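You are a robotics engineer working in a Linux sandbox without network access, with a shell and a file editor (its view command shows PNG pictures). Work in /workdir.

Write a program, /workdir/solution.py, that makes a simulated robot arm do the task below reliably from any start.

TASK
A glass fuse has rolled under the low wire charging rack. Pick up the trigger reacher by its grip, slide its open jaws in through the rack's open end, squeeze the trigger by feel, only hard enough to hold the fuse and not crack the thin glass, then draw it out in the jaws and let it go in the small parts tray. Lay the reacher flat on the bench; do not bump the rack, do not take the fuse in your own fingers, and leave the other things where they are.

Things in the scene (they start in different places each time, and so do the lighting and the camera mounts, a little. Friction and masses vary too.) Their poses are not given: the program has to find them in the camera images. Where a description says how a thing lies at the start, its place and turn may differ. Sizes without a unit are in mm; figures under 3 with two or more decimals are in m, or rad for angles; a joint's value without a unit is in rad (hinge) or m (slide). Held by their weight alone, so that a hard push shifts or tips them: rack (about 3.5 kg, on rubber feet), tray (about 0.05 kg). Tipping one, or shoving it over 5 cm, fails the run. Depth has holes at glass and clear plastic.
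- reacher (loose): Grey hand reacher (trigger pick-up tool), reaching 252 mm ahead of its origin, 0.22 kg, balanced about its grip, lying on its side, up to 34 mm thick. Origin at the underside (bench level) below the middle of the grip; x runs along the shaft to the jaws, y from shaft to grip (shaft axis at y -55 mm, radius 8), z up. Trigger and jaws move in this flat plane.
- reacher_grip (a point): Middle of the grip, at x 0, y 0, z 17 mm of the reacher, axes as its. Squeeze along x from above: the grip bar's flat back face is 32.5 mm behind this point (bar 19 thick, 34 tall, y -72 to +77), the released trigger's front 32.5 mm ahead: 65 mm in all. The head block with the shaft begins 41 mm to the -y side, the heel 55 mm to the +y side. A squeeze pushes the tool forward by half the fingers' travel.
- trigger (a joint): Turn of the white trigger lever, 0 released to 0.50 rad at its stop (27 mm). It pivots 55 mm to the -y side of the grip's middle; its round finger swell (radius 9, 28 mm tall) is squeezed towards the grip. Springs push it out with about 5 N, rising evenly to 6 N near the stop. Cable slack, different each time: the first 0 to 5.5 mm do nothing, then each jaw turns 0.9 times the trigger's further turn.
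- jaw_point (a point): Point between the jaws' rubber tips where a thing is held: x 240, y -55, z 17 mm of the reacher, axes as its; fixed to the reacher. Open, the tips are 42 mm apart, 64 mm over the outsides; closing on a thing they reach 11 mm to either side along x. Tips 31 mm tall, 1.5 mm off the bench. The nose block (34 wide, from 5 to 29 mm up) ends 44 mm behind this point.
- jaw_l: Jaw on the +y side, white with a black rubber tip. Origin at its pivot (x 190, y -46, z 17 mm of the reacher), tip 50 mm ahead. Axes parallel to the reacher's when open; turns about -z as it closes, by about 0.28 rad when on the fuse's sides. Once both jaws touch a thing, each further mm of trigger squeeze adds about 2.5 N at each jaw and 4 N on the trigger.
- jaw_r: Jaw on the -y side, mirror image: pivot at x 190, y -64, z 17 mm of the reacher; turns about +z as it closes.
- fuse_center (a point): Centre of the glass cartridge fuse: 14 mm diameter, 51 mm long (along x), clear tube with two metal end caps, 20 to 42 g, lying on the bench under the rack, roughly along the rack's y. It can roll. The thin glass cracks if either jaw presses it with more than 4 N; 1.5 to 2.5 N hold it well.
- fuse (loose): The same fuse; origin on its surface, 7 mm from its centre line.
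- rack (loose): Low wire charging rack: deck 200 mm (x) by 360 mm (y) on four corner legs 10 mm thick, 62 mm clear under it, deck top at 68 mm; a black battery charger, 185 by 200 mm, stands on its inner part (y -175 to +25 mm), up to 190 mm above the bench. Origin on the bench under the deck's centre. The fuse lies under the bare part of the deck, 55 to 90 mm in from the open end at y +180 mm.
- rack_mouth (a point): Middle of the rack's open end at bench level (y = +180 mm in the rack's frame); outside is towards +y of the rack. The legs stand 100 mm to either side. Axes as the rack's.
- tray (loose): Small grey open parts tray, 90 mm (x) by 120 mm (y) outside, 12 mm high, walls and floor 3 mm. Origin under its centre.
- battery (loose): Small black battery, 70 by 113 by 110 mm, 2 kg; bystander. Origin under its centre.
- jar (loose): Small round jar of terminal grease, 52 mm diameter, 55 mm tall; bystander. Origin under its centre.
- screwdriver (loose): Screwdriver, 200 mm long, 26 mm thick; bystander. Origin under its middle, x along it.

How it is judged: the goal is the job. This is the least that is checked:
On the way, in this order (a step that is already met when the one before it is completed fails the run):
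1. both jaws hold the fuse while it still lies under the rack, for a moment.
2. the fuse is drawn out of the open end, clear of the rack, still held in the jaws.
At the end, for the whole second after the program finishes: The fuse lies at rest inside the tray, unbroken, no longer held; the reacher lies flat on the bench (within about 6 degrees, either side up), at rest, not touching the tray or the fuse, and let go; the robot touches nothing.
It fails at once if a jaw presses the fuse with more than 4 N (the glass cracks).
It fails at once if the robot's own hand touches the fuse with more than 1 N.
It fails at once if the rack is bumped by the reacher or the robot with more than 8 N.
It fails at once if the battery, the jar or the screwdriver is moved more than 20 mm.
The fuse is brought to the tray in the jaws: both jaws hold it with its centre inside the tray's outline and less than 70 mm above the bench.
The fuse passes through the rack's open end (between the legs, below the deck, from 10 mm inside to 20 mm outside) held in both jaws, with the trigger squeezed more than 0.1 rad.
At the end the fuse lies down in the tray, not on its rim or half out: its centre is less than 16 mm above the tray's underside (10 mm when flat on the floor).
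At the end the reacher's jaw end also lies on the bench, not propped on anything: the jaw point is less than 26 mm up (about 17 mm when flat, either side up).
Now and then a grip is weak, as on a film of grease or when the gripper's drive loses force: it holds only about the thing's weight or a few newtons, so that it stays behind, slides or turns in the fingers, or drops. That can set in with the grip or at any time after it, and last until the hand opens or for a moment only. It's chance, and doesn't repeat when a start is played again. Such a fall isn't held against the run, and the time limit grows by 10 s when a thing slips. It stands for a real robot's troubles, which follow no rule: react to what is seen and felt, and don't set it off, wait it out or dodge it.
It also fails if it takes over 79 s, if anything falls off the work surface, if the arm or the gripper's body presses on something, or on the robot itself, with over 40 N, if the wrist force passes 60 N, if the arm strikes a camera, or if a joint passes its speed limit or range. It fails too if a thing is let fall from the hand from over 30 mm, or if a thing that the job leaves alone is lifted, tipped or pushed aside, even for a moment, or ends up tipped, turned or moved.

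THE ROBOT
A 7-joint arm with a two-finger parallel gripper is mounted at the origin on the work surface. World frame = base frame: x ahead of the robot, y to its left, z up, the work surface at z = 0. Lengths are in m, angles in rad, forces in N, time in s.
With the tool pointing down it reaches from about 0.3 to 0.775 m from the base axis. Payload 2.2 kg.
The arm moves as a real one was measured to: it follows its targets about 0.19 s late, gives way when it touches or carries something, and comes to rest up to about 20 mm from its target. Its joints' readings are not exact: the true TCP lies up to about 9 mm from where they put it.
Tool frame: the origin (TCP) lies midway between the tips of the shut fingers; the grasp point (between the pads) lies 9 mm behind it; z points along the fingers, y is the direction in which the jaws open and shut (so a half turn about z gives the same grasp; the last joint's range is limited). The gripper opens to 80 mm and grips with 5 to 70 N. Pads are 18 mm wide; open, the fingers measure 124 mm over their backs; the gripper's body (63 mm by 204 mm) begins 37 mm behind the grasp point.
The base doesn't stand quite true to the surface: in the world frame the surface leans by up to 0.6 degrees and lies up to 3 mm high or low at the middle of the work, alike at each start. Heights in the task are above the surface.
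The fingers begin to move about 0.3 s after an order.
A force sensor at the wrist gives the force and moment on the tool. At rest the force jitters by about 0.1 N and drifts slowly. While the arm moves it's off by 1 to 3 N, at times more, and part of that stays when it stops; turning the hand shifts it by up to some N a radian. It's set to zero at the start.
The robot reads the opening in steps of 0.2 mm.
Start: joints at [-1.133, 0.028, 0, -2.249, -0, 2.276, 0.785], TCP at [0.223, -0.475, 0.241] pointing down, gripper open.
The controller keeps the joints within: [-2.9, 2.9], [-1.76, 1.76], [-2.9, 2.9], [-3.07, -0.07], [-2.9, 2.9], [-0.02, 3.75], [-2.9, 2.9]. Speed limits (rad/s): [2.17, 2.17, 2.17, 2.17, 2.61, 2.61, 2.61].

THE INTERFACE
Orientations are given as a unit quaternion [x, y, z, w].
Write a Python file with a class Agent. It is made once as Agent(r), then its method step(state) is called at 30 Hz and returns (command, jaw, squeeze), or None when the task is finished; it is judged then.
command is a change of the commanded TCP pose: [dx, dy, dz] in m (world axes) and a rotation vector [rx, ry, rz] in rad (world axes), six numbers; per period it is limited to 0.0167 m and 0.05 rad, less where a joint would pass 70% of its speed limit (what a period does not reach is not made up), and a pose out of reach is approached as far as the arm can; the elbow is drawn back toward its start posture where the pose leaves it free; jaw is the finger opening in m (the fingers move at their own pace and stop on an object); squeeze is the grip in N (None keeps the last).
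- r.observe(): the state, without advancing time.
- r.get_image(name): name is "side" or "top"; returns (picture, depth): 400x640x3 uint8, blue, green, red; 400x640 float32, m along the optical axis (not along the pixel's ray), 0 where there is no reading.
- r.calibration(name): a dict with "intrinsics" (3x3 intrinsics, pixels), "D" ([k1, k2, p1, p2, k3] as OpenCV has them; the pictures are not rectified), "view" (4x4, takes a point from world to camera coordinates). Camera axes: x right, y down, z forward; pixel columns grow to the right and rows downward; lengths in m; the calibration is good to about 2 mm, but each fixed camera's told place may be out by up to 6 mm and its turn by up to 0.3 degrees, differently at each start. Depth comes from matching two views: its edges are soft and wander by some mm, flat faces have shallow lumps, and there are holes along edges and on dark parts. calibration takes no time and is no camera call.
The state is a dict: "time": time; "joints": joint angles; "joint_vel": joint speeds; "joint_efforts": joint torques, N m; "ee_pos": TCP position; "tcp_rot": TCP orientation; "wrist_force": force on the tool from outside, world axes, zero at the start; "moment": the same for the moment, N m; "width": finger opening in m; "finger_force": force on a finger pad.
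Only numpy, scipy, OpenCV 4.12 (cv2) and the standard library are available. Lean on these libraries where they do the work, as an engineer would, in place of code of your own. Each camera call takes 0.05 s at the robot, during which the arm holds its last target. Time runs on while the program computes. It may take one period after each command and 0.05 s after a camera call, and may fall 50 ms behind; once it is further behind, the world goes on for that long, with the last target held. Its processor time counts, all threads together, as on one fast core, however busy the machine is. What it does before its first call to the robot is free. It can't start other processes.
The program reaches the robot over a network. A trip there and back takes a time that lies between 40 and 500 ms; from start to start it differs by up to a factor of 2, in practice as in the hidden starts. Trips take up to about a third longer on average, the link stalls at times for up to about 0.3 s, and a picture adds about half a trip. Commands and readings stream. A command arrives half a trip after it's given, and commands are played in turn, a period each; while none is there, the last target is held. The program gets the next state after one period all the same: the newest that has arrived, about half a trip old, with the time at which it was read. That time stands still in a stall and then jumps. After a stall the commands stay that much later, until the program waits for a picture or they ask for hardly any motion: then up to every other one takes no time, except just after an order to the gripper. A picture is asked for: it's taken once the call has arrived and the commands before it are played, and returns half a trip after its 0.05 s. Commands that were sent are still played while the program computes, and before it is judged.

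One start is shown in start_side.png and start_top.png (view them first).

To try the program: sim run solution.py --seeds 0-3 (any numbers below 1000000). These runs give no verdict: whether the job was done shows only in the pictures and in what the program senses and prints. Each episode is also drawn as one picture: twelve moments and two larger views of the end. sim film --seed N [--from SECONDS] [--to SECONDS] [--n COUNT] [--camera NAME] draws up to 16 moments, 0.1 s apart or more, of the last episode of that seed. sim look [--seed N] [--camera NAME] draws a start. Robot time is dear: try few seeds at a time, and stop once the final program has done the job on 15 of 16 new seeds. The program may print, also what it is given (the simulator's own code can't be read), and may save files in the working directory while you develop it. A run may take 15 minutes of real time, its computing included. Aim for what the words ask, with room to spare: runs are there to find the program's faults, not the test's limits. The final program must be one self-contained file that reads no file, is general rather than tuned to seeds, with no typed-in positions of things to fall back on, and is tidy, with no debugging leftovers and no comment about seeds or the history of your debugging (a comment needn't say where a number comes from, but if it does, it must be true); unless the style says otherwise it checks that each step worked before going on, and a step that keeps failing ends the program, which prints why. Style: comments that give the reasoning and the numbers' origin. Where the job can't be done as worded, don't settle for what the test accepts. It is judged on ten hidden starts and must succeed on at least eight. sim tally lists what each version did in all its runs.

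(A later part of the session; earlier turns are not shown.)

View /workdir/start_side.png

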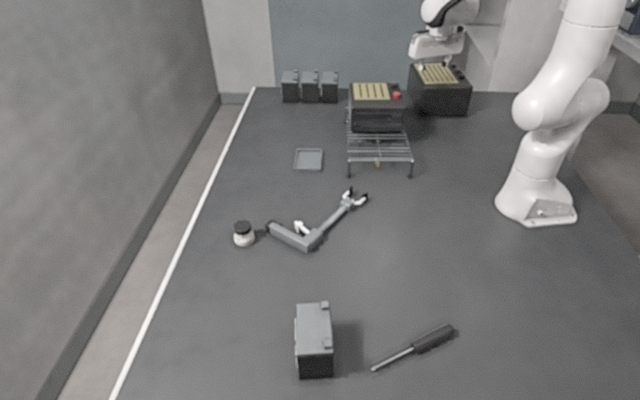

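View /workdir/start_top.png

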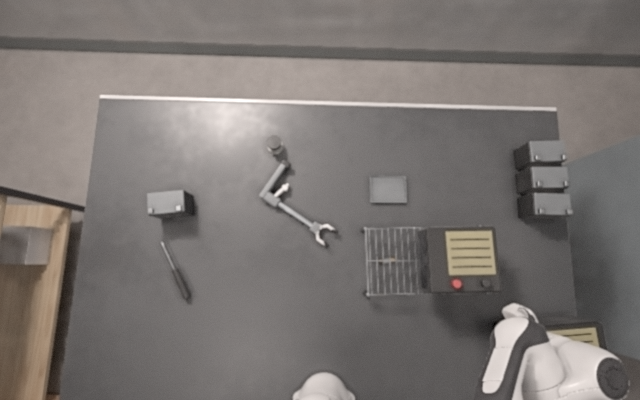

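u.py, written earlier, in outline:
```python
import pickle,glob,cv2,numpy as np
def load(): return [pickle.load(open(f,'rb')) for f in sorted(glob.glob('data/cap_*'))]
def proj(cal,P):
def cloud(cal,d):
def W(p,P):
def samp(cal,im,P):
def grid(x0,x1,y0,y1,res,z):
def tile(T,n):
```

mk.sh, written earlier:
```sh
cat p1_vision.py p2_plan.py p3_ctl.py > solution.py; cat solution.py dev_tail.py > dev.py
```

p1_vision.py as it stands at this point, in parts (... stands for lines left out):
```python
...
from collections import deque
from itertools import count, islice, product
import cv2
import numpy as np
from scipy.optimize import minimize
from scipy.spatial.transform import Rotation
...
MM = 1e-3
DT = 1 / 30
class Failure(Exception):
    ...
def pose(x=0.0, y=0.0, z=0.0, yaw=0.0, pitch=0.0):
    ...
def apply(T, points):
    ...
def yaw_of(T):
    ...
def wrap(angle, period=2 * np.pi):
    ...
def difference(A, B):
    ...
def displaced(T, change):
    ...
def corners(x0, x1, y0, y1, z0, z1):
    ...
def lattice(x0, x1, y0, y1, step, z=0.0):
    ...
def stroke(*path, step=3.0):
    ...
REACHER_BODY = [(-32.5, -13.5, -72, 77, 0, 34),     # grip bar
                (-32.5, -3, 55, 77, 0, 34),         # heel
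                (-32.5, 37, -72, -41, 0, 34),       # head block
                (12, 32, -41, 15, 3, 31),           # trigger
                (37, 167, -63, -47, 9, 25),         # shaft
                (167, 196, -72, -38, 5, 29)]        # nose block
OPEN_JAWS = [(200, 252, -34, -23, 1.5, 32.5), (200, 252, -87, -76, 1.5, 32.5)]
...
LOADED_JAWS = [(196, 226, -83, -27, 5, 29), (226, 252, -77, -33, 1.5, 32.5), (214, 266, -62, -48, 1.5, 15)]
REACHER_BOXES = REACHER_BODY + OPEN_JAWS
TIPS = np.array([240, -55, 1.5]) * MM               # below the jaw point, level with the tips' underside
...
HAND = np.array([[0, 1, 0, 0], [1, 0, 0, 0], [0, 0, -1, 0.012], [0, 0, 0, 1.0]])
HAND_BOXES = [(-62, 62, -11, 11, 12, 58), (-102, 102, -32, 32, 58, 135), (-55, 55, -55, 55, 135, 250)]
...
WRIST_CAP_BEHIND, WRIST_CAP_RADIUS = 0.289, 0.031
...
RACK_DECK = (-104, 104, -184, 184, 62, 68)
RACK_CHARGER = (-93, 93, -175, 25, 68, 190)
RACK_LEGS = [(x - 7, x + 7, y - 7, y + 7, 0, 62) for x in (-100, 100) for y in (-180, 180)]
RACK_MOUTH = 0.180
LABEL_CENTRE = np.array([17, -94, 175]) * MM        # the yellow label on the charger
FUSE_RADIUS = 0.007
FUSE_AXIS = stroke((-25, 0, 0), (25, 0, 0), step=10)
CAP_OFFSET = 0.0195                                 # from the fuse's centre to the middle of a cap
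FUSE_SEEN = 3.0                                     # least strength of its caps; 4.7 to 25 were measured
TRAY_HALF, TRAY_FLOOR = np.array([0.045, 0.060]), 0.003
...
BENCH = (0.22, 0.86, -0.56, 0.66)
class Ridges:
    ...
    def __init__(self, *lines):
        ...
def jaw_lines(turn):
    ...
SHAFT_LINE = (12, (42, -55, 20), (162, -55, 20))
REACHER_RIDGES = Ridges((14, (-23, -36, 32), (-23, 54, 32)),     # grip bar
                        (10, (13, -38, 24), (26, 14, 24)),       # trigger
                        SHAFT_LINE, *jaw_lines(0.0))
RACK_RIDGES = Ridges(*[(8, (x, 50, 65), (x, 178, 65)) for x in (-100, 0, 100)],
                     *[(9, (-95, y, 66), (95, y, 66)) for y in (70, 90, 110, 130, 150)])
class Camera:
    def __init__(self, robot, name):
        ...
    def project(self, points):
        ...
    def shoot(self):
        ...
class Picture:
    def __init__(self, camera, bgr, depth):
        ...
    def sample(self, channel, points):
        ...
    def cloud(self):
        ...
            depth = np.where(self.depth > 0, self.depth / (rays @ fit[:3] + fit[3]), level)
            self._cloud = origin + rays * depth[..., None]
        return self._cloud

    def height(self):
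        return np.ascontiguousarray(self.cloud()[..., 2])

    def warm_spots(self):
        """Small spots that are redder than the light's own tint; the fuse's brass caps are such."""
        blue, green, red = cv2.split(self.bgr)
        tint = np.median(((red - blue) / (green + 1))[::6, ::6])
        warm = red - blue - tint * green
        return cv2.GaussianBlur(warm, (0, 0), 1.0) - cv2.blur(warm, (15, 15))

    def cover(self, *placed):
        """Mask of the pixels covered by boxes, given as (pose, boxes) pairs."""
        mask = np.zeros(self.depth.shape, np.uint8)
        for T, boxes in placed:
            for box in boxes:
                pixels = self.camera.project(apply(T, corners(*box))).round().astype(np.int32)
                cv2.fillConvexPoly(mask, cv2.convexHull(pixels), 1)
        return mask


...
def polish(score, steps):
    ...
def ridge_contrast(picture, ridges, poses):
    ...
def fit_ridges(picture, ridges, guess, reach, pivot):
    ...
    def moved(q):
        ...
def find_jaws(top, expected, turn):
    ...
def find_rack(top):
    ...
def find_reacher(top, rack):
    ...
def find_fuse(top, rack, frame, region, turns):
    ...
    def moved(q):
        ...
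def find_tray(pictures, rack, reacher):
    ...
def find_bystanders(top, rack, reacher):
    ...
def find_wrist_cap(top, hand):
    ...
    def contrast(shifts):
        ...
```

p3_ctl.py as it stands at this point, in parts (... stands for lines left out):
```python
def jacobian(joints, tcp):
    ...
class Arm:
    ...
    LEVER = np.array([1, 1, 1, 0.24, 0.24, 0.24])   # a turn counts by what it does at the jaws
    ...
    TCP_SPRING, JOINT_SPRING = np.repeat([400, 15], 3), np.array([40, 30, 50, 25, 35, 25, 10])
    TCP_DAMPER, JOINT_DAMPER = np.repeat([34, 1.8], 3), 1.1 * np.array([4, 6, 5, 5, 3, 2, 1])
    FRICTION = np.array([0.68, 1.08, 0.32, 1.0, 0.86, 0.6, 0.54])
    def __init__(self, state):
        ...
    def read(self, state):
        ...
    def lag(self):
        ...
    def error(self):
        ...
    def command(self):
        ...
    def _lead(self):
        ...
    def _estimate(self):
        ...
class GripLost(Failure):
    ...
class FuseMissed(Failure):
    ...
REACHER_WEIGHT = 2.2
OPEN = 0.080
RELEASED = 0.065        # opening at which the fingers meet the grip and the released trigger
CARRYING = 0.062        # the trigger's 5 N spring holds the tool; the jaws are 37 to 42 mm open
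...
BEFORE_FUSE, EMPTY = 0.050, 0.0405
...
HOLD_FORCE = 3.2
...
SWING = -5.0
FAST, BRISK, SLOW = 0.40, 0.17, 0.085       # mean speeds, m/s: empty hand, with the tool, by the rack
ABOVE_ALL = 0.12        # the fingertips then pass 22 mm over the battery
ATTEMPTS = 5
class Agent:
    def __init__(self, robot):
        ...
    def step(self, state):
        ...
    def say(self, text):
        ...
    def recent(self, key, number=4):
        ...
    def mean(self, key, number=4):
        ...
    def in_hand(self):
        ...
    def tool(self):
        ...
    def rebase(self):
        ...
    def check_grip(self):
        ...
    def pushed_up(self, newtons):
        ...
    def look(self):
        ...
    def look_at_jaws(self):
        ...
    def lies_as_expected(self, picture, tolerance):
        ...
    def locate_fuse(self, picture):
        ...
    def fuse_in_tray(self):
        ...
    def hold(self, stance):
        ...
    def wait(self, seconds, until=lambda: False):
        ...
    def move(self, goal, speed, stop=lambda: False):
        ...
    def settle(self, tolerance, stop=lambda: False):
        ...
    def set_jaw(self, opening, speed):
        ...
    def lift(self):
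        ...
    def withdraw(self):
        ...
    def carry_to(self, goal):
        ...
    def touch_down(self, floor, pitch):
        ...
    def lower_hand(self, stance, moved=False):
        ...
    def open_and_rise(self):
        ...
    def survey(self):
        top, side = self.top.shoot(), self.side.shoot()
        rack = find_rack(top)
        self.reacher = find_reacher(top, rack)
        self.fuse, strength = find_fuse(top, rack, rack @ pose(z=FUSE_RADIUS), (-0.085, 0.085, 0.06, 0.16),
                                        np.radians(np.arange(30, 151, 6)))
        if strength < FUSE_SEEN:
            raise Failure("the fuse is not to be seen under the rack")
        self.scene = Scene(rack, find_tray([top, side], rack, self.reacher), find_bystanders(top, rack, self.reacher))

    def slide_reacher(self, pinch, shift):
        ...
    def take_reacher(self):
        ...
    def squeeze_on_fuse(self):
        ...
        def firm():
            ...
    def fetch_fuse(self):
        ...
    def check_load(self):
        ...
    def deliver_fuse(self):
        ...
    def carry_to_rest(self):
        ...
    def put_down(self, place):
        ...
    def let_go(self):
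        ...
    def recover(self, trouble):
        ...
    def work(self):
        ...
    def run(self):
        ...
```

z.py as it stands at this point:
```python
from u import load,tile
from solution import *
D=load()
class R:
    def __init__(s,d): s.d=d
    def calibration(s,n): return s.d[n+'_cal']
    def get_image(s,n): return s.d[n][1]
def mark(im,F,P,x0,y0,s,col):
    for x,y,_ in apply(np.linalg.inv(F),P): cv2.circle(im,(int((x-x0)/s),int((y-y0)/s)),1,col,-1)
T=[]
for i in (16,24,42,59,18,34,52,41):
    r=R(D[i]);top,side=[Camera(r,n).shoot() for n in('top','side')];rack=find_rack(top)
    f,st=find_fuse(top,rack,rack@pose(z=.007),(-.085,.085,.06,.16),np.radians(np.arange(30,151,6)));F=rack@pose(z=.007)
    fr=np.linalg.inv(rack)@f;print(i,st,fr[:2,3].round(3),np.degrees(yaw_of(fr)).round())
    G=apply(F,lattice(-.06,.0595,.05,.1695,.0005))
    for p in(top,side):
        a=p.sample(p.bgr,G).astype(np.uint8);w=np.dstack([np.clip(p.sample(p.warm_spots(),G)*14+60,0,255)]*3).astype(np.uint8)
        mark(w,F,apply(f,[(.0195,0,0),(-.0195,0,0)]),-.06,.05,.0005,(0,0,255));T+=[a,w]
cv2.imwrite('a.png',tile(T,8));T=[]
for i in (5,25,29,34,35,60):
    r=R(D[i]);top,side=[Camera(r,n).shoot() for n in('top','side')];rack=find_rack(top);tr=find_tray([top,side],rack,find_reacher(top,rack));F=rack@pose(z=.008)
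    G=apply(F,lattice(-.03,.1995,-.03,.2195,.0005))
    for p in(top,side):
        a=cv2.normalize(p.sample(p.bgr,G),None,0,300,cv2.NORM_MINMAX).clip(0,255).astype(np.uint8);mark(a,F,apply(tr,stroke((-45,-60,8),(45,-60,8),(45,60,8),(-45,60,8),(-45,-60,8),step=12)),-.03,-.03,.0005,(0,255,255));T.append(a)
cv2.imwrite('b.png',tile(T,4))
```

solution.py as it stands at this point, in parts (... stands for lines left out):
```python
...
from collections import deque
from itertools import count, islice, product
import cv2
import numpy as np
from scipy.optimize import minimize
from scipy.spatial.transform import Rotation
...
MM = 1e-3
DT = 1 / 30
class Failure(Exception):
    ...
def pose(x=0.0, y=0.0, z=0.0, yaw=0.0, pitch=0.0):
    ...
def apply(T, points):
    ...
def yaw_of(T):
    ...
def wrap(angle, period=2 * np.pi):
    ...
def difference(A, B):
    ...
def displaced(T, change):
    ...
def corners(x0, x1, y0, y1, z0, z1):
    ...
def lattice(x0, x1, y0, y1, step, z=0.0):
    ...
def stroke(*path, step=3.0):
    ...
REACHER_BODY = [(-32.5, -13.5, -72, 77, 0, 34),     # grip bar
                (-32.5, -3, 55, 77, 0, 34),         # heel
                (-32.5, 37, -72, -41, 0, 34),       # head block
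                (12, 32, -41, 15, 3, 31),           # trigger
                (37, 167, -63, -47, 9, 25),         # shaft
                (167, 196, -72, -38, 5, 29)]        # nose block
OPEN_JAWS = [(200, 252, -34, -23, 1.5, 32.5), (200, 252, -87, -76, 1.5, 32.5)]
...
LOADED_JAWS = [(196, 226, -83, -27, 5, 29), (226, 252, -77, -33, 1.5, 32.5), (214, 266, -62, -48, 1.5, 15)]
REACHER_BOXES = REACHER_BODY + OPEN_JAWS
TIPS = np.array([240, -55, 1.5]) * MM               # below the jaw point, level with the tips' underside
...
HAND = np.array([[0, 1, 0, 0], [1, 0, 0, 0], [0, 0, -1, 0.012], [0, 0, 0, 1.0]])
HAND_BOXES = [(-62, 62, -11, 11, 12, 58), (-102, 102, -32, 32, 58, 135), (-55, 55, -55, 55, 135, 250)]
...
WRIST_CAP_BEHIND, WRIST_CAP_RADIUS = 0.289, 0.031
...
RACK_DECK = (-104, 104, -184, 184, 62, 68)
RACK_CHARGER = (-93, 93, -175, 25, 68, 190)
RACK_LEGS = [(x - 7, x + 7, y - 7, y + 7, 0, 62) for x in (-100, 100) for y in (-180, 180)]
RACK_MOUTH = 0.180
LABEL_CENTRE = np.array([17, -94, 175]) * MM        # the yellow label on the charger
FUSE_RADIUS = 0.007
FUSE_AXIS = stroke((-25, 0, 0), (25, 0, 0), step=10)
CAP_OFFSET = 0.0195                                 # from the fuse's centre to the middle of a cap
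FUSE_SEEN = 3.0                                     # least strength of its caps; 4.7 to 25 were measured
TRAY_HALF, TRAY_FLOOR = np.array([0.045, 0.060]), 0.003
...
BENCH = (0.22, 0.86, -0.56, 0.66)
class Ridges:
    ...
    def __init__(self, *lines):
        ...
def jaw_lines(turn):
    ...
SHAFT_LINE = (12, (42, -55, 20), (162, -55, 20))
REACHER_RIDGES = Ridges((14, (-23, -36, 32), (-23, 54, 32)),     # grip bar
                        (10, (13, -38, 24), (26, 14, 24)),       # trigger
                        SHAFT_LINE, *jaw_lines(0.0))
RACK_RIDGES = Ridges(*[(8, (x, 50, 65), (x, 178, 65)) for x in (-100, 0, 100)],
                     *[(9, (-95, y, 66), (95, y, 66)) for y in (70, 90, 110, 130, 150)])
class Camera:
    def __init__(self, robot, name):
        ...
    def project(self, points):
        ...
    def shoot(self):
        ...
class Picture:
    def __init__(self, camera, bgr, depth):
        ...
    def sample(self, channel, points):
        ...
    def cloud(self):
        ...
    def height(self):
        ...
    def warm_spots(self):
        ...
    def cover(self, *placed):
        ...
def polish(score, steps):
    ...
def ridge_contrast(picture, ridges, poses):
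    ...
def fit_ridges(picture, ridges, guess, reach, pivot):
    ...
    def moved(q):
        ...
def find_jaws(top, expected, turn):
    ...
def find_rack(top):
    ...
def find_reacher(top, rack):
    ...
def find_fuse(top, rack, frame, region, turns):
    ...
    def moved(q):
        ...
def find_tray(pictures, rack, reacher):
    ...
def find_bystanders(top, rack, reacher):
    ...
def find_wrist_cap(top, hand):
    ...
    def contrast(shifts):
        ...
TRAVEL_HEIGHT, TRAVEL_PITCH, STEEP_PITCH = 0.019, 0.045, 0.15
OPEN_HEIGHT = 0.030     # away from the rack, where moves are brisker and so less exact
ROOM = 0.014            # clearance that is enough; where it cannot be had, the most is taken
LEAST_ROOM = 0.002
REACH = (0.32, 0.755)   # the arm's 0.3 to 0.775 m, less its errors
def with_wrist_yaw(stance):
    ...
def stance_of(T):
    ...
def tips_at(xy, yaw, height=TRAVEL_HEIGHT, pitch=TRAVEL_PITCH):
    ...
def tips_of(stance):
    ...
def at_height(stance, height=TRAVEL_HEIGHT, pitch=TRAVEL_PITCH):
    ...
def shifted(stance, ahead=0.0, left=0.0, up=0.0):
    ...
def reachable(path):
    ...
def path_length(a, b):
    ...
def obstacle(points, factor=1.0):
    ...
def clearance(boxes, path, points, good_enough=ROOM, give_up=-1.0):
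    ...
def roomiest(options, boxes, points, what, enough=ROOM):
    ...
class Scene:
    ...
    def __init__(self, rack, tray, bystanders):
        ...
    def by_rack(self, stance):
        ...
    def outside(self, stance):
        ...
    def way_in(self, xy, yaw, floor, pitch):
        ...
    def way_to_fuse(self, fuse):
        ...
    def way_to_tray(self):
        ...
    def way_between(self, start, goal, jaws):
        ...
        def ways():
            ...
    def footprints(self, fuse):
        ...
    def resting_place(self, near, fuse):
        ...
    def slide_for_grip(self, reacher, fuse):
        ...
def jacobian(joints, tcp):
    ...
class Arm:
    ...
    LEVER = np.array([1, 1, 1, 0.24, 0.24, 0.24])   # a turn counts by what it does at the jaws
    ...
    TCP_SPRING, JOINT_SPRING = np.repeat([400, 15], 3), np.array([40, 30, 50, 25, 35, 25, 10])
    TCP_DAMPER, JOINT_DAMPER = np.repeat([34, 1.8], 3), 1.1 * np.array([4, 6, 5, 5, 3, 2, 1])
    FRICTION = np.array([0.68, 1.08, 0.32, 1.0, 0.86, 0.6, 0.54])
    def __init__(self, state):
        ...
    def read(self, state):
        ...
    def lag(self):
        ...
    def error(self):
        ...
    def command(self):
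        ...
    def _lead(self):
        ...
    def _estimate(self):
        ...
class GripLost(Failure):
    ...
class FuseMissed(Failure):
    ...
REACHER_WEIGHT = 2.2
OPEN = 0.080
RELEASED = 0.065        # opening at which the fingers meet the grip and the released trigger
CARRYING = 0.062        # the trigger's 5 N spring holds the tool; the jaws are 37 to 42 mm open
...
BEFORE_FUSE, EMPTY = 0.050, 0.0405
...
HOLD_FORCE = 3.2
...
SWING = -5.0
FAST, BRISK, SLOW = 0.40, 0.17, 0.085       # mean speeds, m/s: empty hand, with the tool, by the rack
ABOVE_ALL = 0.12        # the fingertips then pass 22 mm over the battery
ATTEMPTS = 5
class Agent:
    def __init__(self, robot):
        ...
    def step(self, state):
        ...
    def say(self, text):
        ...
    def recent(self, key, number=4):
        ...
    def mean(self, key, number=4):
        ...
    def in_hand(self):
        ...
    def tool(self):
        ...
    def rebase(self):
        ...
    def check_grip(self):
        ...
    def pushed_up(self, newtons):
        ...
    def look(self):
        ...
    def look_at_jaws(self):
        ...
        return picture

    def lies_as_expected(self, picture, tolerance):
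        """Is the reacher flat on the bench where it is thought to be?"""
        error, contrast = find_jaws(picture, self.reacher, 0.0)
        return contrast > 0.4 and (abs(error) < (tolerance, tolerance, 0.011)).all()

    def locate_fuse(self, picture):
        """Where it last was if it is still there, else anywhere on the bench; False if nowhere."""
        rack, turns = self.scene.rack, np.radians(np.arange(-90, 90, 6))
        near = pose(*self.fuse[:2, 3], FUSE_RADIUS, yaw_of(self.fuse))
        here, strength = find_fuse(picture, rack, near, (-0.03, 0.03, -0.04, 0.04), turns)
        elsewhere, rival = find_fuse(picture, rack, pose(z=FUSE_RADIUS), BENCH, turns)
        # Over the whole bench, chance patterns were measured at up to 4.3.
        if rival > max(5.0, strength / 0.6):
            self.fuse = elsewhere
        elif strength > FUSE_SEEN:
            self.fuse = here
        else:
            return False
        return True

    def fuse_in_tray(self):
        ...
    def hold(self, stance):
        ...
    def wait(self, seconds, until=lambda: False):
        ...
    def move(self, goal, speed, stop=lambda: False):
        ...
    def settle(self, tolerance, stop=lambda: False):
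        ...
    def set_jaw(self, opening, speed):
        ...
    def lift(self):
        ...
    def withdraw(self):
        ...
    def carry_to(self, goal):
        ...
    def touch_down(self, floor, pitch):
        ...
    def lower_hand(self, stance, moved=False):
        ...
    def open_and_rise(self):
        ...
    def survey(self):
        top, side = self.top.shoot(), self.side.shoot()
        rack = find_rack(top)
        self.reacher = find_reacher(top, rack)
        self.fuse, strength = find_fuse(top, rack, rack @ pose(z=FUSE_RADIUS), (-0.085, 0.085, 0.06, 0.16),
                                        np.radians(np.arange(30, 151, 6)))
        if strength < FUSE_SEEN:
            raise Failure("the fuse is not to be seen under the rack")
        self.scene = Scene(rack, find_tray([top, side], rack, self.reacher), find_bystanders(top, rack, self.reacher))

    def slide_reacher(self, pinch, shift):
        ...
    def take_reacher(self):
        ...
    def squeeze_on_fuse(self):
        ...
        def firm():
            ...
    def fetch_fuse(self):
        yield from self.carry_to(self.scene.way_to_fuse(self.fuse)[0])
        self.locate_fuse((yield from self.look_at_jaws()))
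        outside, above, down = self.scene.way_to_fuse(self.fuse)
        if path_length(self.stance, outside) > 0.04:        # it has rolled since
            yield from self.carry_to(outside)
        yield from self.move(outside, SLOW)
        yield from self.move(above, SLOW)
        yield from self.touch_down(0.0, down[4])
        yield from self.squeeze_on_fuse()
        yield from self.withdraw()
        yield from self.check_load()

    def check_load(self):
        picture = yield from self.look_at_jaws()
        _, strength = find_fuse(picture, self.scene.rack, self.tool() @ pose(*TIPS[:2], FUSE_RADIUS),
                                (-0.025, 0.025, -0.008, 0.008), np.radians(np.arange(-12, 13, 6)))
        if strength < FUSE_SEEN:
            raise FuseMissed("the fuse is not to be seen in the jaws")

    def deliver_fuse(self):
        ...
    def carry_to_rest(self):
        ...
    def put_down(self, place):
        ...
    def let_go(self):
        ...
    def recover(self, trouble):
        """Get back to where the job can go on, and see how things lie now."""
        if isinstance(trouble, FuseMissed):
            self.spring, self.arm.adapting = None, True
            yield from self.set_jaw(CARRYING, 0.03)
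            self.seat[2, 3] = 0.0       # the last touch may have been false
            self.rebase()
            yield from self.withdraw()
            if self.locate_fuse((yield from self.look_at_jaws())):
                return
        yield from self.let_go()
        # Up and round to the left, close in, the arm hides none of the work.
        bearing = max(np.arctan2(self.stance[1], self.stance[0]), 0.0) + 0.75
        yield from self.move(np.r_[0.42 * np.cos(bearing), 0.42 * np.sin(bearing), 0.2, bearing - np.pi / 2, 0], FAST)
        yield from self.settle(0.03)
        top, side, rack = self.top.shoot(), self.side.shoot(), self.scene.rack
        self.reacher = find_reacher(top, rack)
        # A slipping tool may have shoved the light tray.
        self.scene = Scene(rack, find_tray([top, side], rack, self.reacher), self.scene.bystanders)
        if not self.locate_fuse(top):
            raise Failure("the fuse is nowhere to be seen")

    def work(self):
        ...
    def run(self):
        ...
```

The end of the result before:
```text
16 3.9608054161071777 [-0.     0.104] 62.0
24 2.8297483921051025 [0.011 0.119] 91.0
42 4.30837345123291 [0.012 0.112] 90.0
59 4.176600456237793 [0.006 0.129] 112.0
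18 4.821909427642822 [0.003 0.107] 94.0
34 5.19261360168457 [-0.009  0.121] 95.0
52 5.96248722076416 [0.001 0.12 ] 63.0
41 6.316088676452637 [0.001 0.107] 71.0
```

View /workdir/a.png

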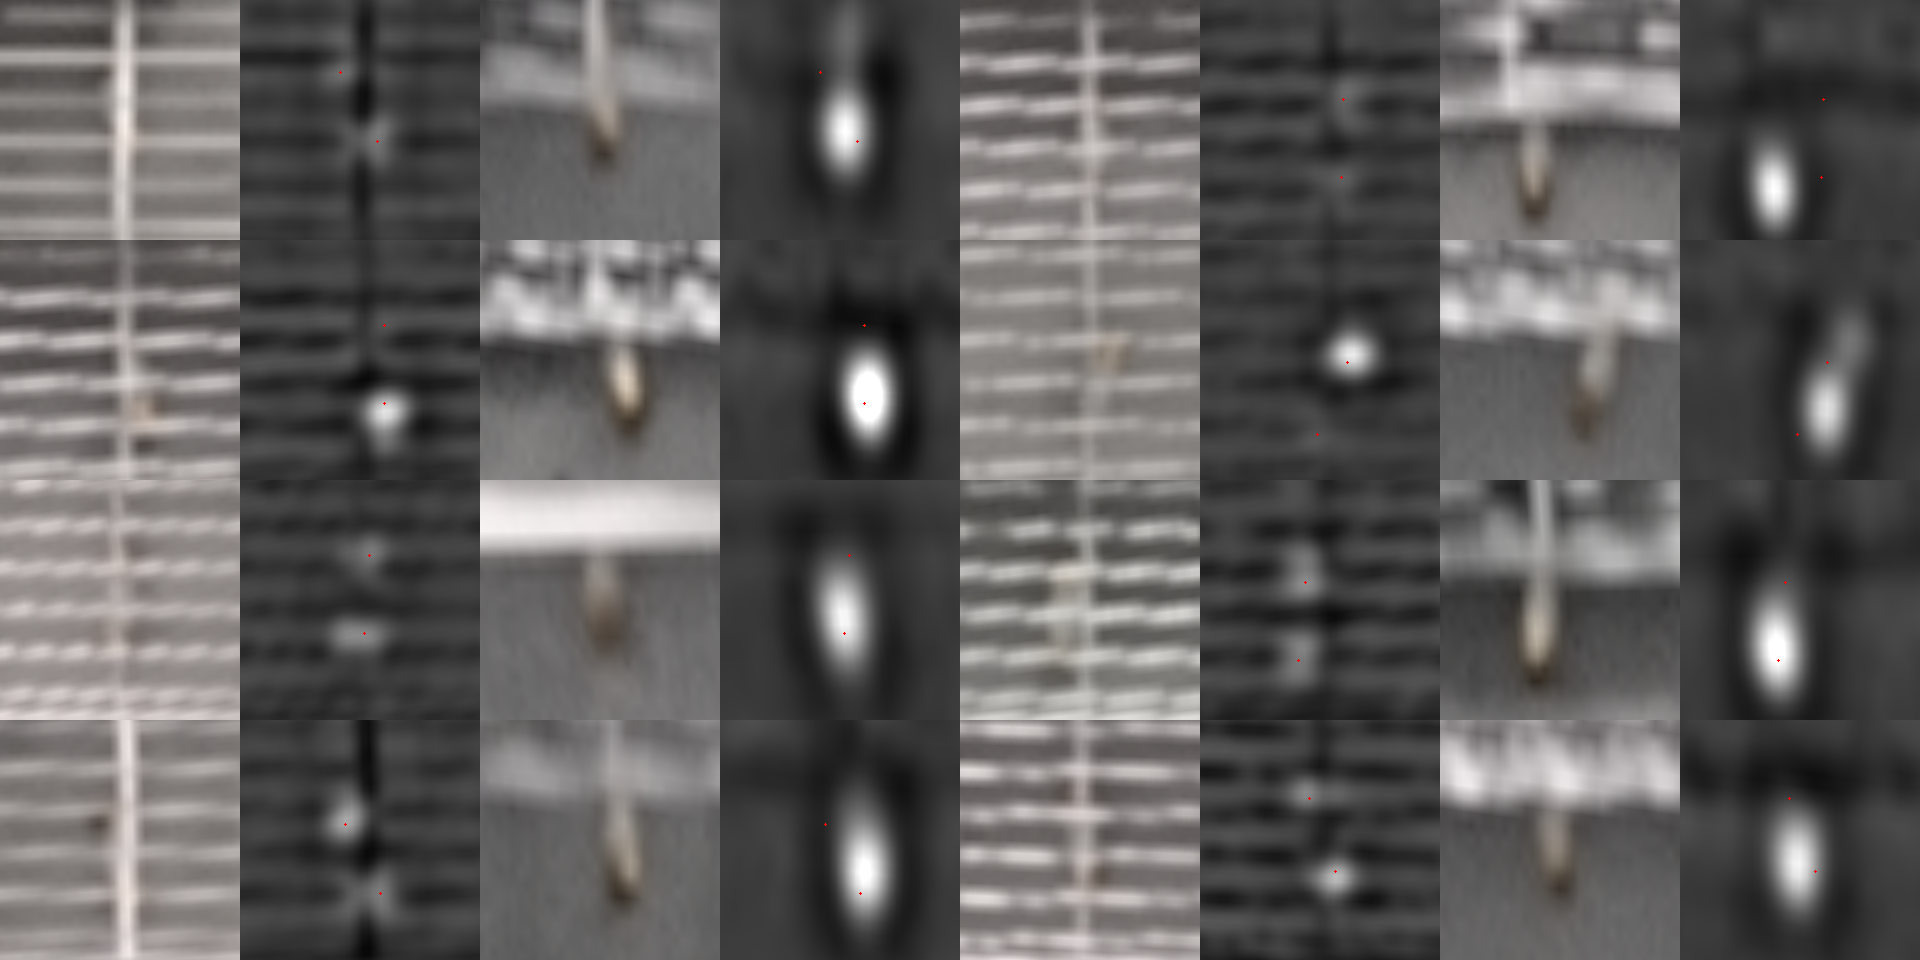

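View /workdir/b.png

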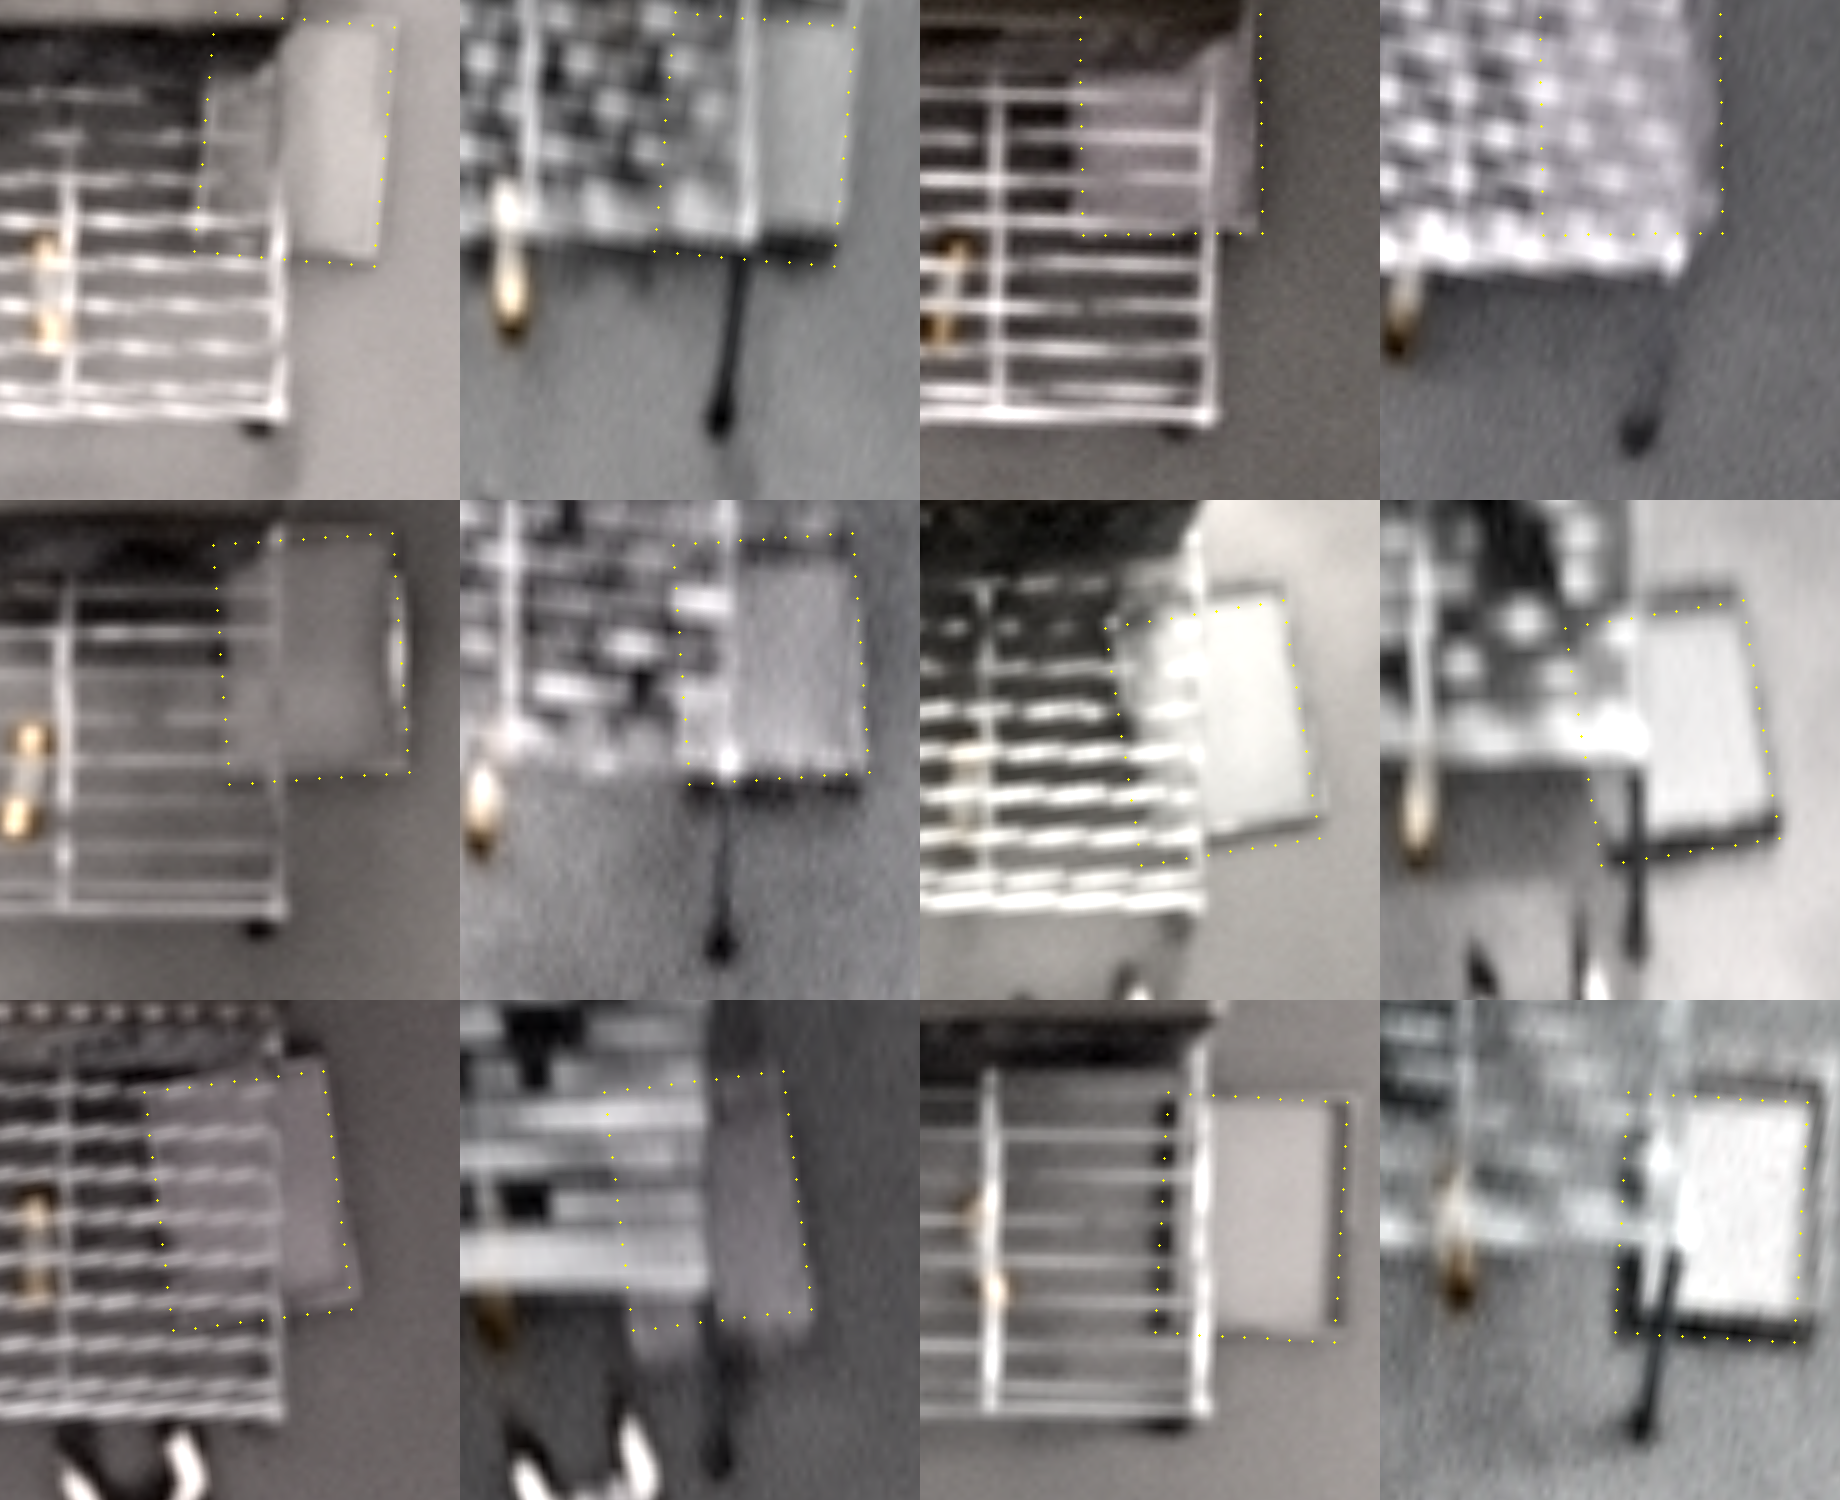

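```bash
cd /workdir; python3 - <<'E'
s=open('p1_vision.py').read()
a=s.index('    def warm_spots');b=s.index('    def cover(')
s=s[:a]+'''    def warm_spots(self):
        """Small spots that are redder than their surroundings; the fuse's brass caps are such.
        Under tinted light bright things look redder too, so what goes with brightness is taken out."""
        blue, green, red = cv2.split(self.bgr)
        warm, bright = (cv2.GaussianBlur(c, (0, 0), 1.0) - cv2.blur(c, (15, 15)) for c in (red - blue, green))
        tint = cv2.blur(warm * bright, (41, 41)) / (cv2.blur(bright * bright, (41, 41)) + 20)
        return warm - np.clip(tint, -0.03, 0.06) * bright

'''+s[b:]
open('p1_vision.py','w').write(s)
s=open('p3_ctl.py').read()
s=s.replace('''        self.fuse, strength = find_fuse(top, rack, rack @ pose(z=FUSE_RADIUS), (-0.085, 0.085, 0.06, 0.16),
                                        np.radians(np.arange(30, 151, 6)))
''','''        # 55 to 90 mm in and roughly along the rack: that settles it when a wire hides one cap.
        region = (-0.085, 0.085, RACK_MOUTH - 0.092, RACK_MOUTH - 0.053)
        self.fuse, strength = find_fuse(top, rack, rack @ pose(z=FUSE_RADIUS), region,
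                                        np.radians(np.arange(60, 121, 6)))
''')
open('p3_ctl.py','w').write(s)
E
sh mk.sh; sed -i 's/(-.085,.085,.06,.16),np.radians(np.arange(30,151,6))/(-.085,.085,.088,.127),np.radians(np.arange(60,121,6))/' z.py; python3 z.py; cp old/cap* data/; cat > z2.py <<'E'
from u import load
from solution import *
class R:
    def __init__(s,d,k): s.d=d;s.k=k
    def calibration(s,n): return s.d[n+'_cal']
    def get_image(s,n): return s.d[n][s.k]
O=[]
for d in load():
    o=[]
    for k in(0,1):
        top=Camera(R(d,k),'top').shoot();rack=find_rack(top)
        f,st=find_fuse(top,rack,rack@pose(z=.007),(-.085,.085,.088,.127),np.radians(np.arange(60,121,6)));fr=np.linalg.inv(rack)@f
        _,ri=find_fuse(top,rack,pose(z=.007),(.22,.86,0,.66),np.radians(np.arange(-90,90,6)))
        _,r2=find_fuse(top,rack,rack@pose(z=.007),(-.085,-.045,.088,.127),np.radians(np.arange(60,121,6)))
        o.append([st,*fr[:2,3]*1e3,np.degrees(yaw_of(fr)),ri,r2])
    O.append(o)
O=np.array(O);np.set_printoptions(suppress=True,precision=1,linewidth=150)
print(np.sort(O[:,:,0].min(1))[:12],O.min((0,1)),O.max((0,1)),abs(O[:,0]-O[:,1]).max(0),sep='\n')
E
python3 z2.py
```

View /workdir/a.png

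```text
16 4.043919563293457 [-0.     0.102] 72.0
24 2.745298385620117 [0.009 0.119] 96.0
42 3.9432477951049805 [0.009 0.119] 82.0
59 4.706296920776367 [0.008 0.126] 109.0
18 4.700613975524902 [0.    0.108] 96.0
34 5.888055801391602 [-0.009  0.117] 94.0
52 6.392940521240234 [0.001 0.117] 73.0
41 5.885361194610596 [-0.     0.108] 76.0
[2.6 3.9 4.  4.6 4.7 4.8 5.9 5.9 6.4 7.1 7.3 7.4]
[  2.6 -21.   88.1  65.3   1.    0.2]
[ 28.3  19.4 128.2 113.6   4.3   1.4]
[0.7 2.4 2.3 8.8 0.3 1. ]
```

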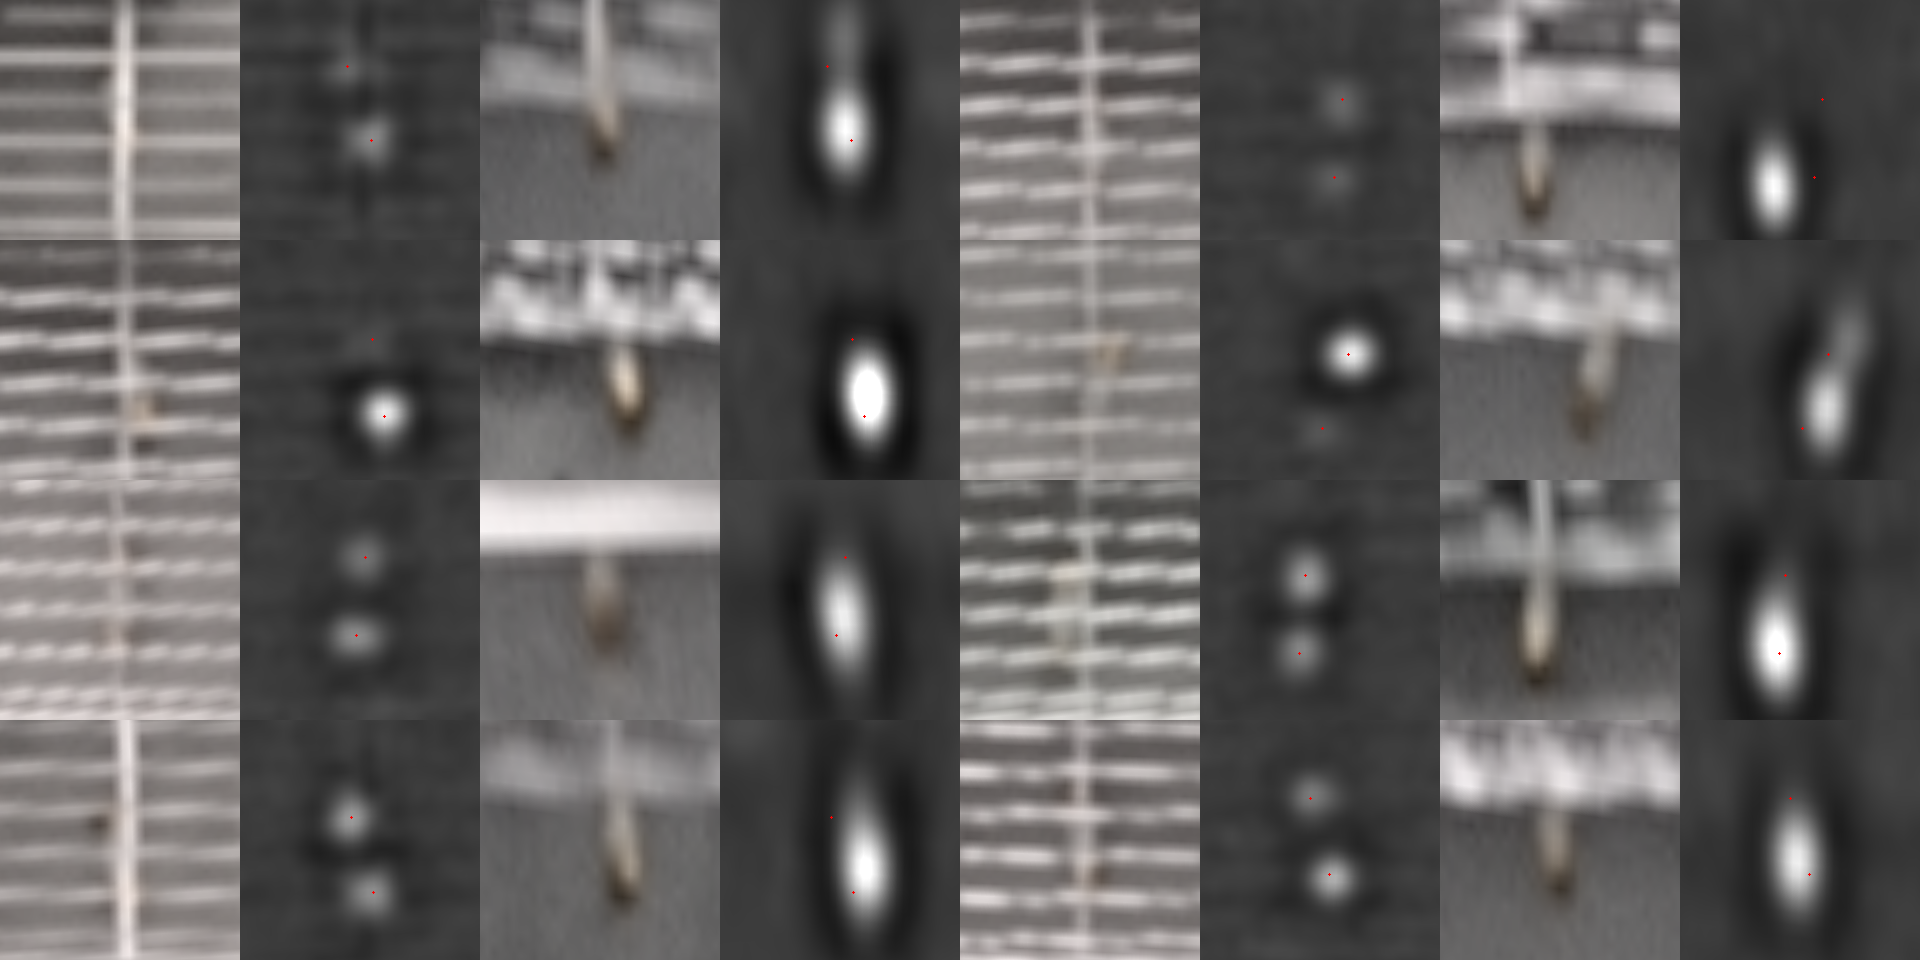

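```bash
cd /workdir; python3 - <<'E'
s=open('p1_vision.py').read()
import re
s=re.sub(r"FUSE_SEEN = 3.0 .*\n","""# Strength of the caps in the picture, in grey levels. Under the wires 2.6 to 28 were measured, on
# the empty deck at most 1.4, and anywhere else on the bench at most 4.3.
FUSE_FAINT, FUSE_PLAIN = 2.0, 6.0
""",s)
open('p1_vision.py','w').write(s)
s=open('p3_ctl.py').read()
s=s.replace("def locate_fuse(self, picture):","def locate_fuse(self, picture, least=FUSE_FAINT):").replace("        # Over the whole bench, chance patterns were measured at up to 4.3.\n","").replace("max(5.0, strength","max(FUSE_PLAIN, strength").replace("elif strength > FUSE_SEEN","elif strength > least")
s=s.replace('''        if strength < FUSE_SEEN:
            raise FuseM''','''        if strength < 2 * FUSE_FAINT:
            raise FuseM''').replace("FUSE_SEEN","FUSE_FAINT")
s=s.replace('''        self.locate_fuse((yield from self.look_at_jaws()))
        outside''','''        self.locate_fuse((yield from self.look_at_jaws()), FUSE_PLAIN)      # a faint sight is no news
        outside''')
s=s.replace("bearing = max(np.arctan2(self.stance[1], self.stance[0]), 0.0) + 0.75","bearing = np.clip(np.arctan2(self.stance[1], self.stance[0]), 0.0, 0.7) + 0.75")
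open('p3_ctl.py','w').write(s)
E
sh mk.sh; sim run solution.py --seeds 1000-1007
```

```text
seed 1000: ran (39.04 s, 0.55 s of it while the program computed)
  peaks (forces smoothed over 0.04 s; joint_speed as a share of its limit): {'wrist_N': 3.24, 'joint_speed': 0.63}
  printed:
      9.8 s  holding the reacher
     20.8 s  holding the fuse with about 1.9 N a jaw
     31.2 s  let the fuse go
     37.5 s  done: the fuse is in the tray and the reacher on the bench
seed 1001: ran (40.17 s, 0.78 s of it while the program computed)
  peaks (forces smoothed over 0.04 s; joint_speed as a share of its limit): {'wrist_N': 3.52, 'joint_speed': 0.44}
  printed:
     10.6 s  holding the reacher
     21.2 s  holding the fuse with about 1.9 N a jaw
     32.3 s  let the fuse go
     38.6 s  done: the fuse is in the tray and the reacher on the bench
seed 1002: ran (35.05 s, 0.56 s of it while the program computed)
  peaks (forces smoothed over 0.04 s; joint_speed as a share of its limit): {'wrist_N': 3.09, 'joint_speed': 0.42}
  printed:
      9.6 s  holding the reacher
     17.7 s  holding the fuse with about 2.0 N a jaw
     27.5 s  let the fuse go
     33.6 s  done: the fuse is in the tray and the reacher on the bench
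seed 1003: ran (39.18 s, 0.52 s of it while the program computed)
  peaks (forces smoothed over 0.04 s; joint_speed as a share of its limit): {'wrist_N': 3.06, 'joint_speed': 0.66}
  printed:
      9.6 s  holding the reacher
     19.9 s  holding the fuse with about 1.9 N a jaw
     31.1 s  let the fuse go
     37.6 s  done: the fuse is in the tray and the reacher on the bench
seed 1004: ran (40.03 s, 0.52 s of it while the program computed)
  peaks (forces smoothed over 0.04 s; joint_speed as a share of its limit): {'wrist_N': 3.54, 'joint_speed': 0.44}
  printed:
      9.4 s  holding the reacher
     19.8 s  holding the fuse with about 2.0 N a jaw
     31.0 s  let the fuse go
     38.4 s  done: the fuse is in the tray and the reacher on the bench
seed 1005: ran (44.92 s, 0.54 s of it while the program computed)
  peaks (forces smoothed over 0.04 s; joint_speed as a share of its limit): {'wrist_N': 3.27, 'joint_speed': 0.55}
  printed:
      0.0 s  sliding the reacher by its shaft to make room at the grip
     17.4 s  holding the reacher
     27.4 s  holding the fuse with about 1.9 N a jaw
     37.4 s  let the fuse go
     43.4 s  done: the fuse is in the tray and the reacher on the bench
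seed 1006: ran (37.19 s, 0.53 s of it while the program computed)
  peaks (forces smoothed over 0.04 s; joint_speed as a share of its limit): {'wrist_N': 2.95, 'joint_speed': 0.46}
  printed:
      9.6 s  holding the reacher
     18.9 s  holding the fuse with about 2.0 N a jaw
     29.3 s  let the fuse go
     35.7 s  done: the fuse is in the tray and the reacher on the bench
seed 1007: ran (36.99 s, 0.53 s of it while the program computed)
  peaks (forces smoothed over 0.04 s; joint_speed as a share of its limit): {'wrist_N': 2.82, 'joint_speed': 0.52}
  printed:
      9.6 s  holding the reacher
     19.7 s  holding the fuse with about 2.0 N a jaw
     29.6 s  let the fuse go
     35.5 s  done: the fuse is in the tray and the reacher on the bench
seed 1000 drawn, picture: /workdir/pics/film_131_1000.png
seed 1001 drawn, picture: /workdir/pics/film_131_1001.png
seed 1002 drawn, picture: /workdir/pics/film_131_1002.png
seed 1003 drawn, picture: /workdir/pics/film_131_1003.png
seed 1004 drawn, picture: /workdir/pics/film_131_1004.png
seed 1005 drawn, picture: /workdir/pics/film_131_1005.png
seed 1006 drawn, picture: /workdir/pics/film_131_1006.png
seed 1007 drawn, picture: /workdir/pics/film_131_1007.png
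8 run
```

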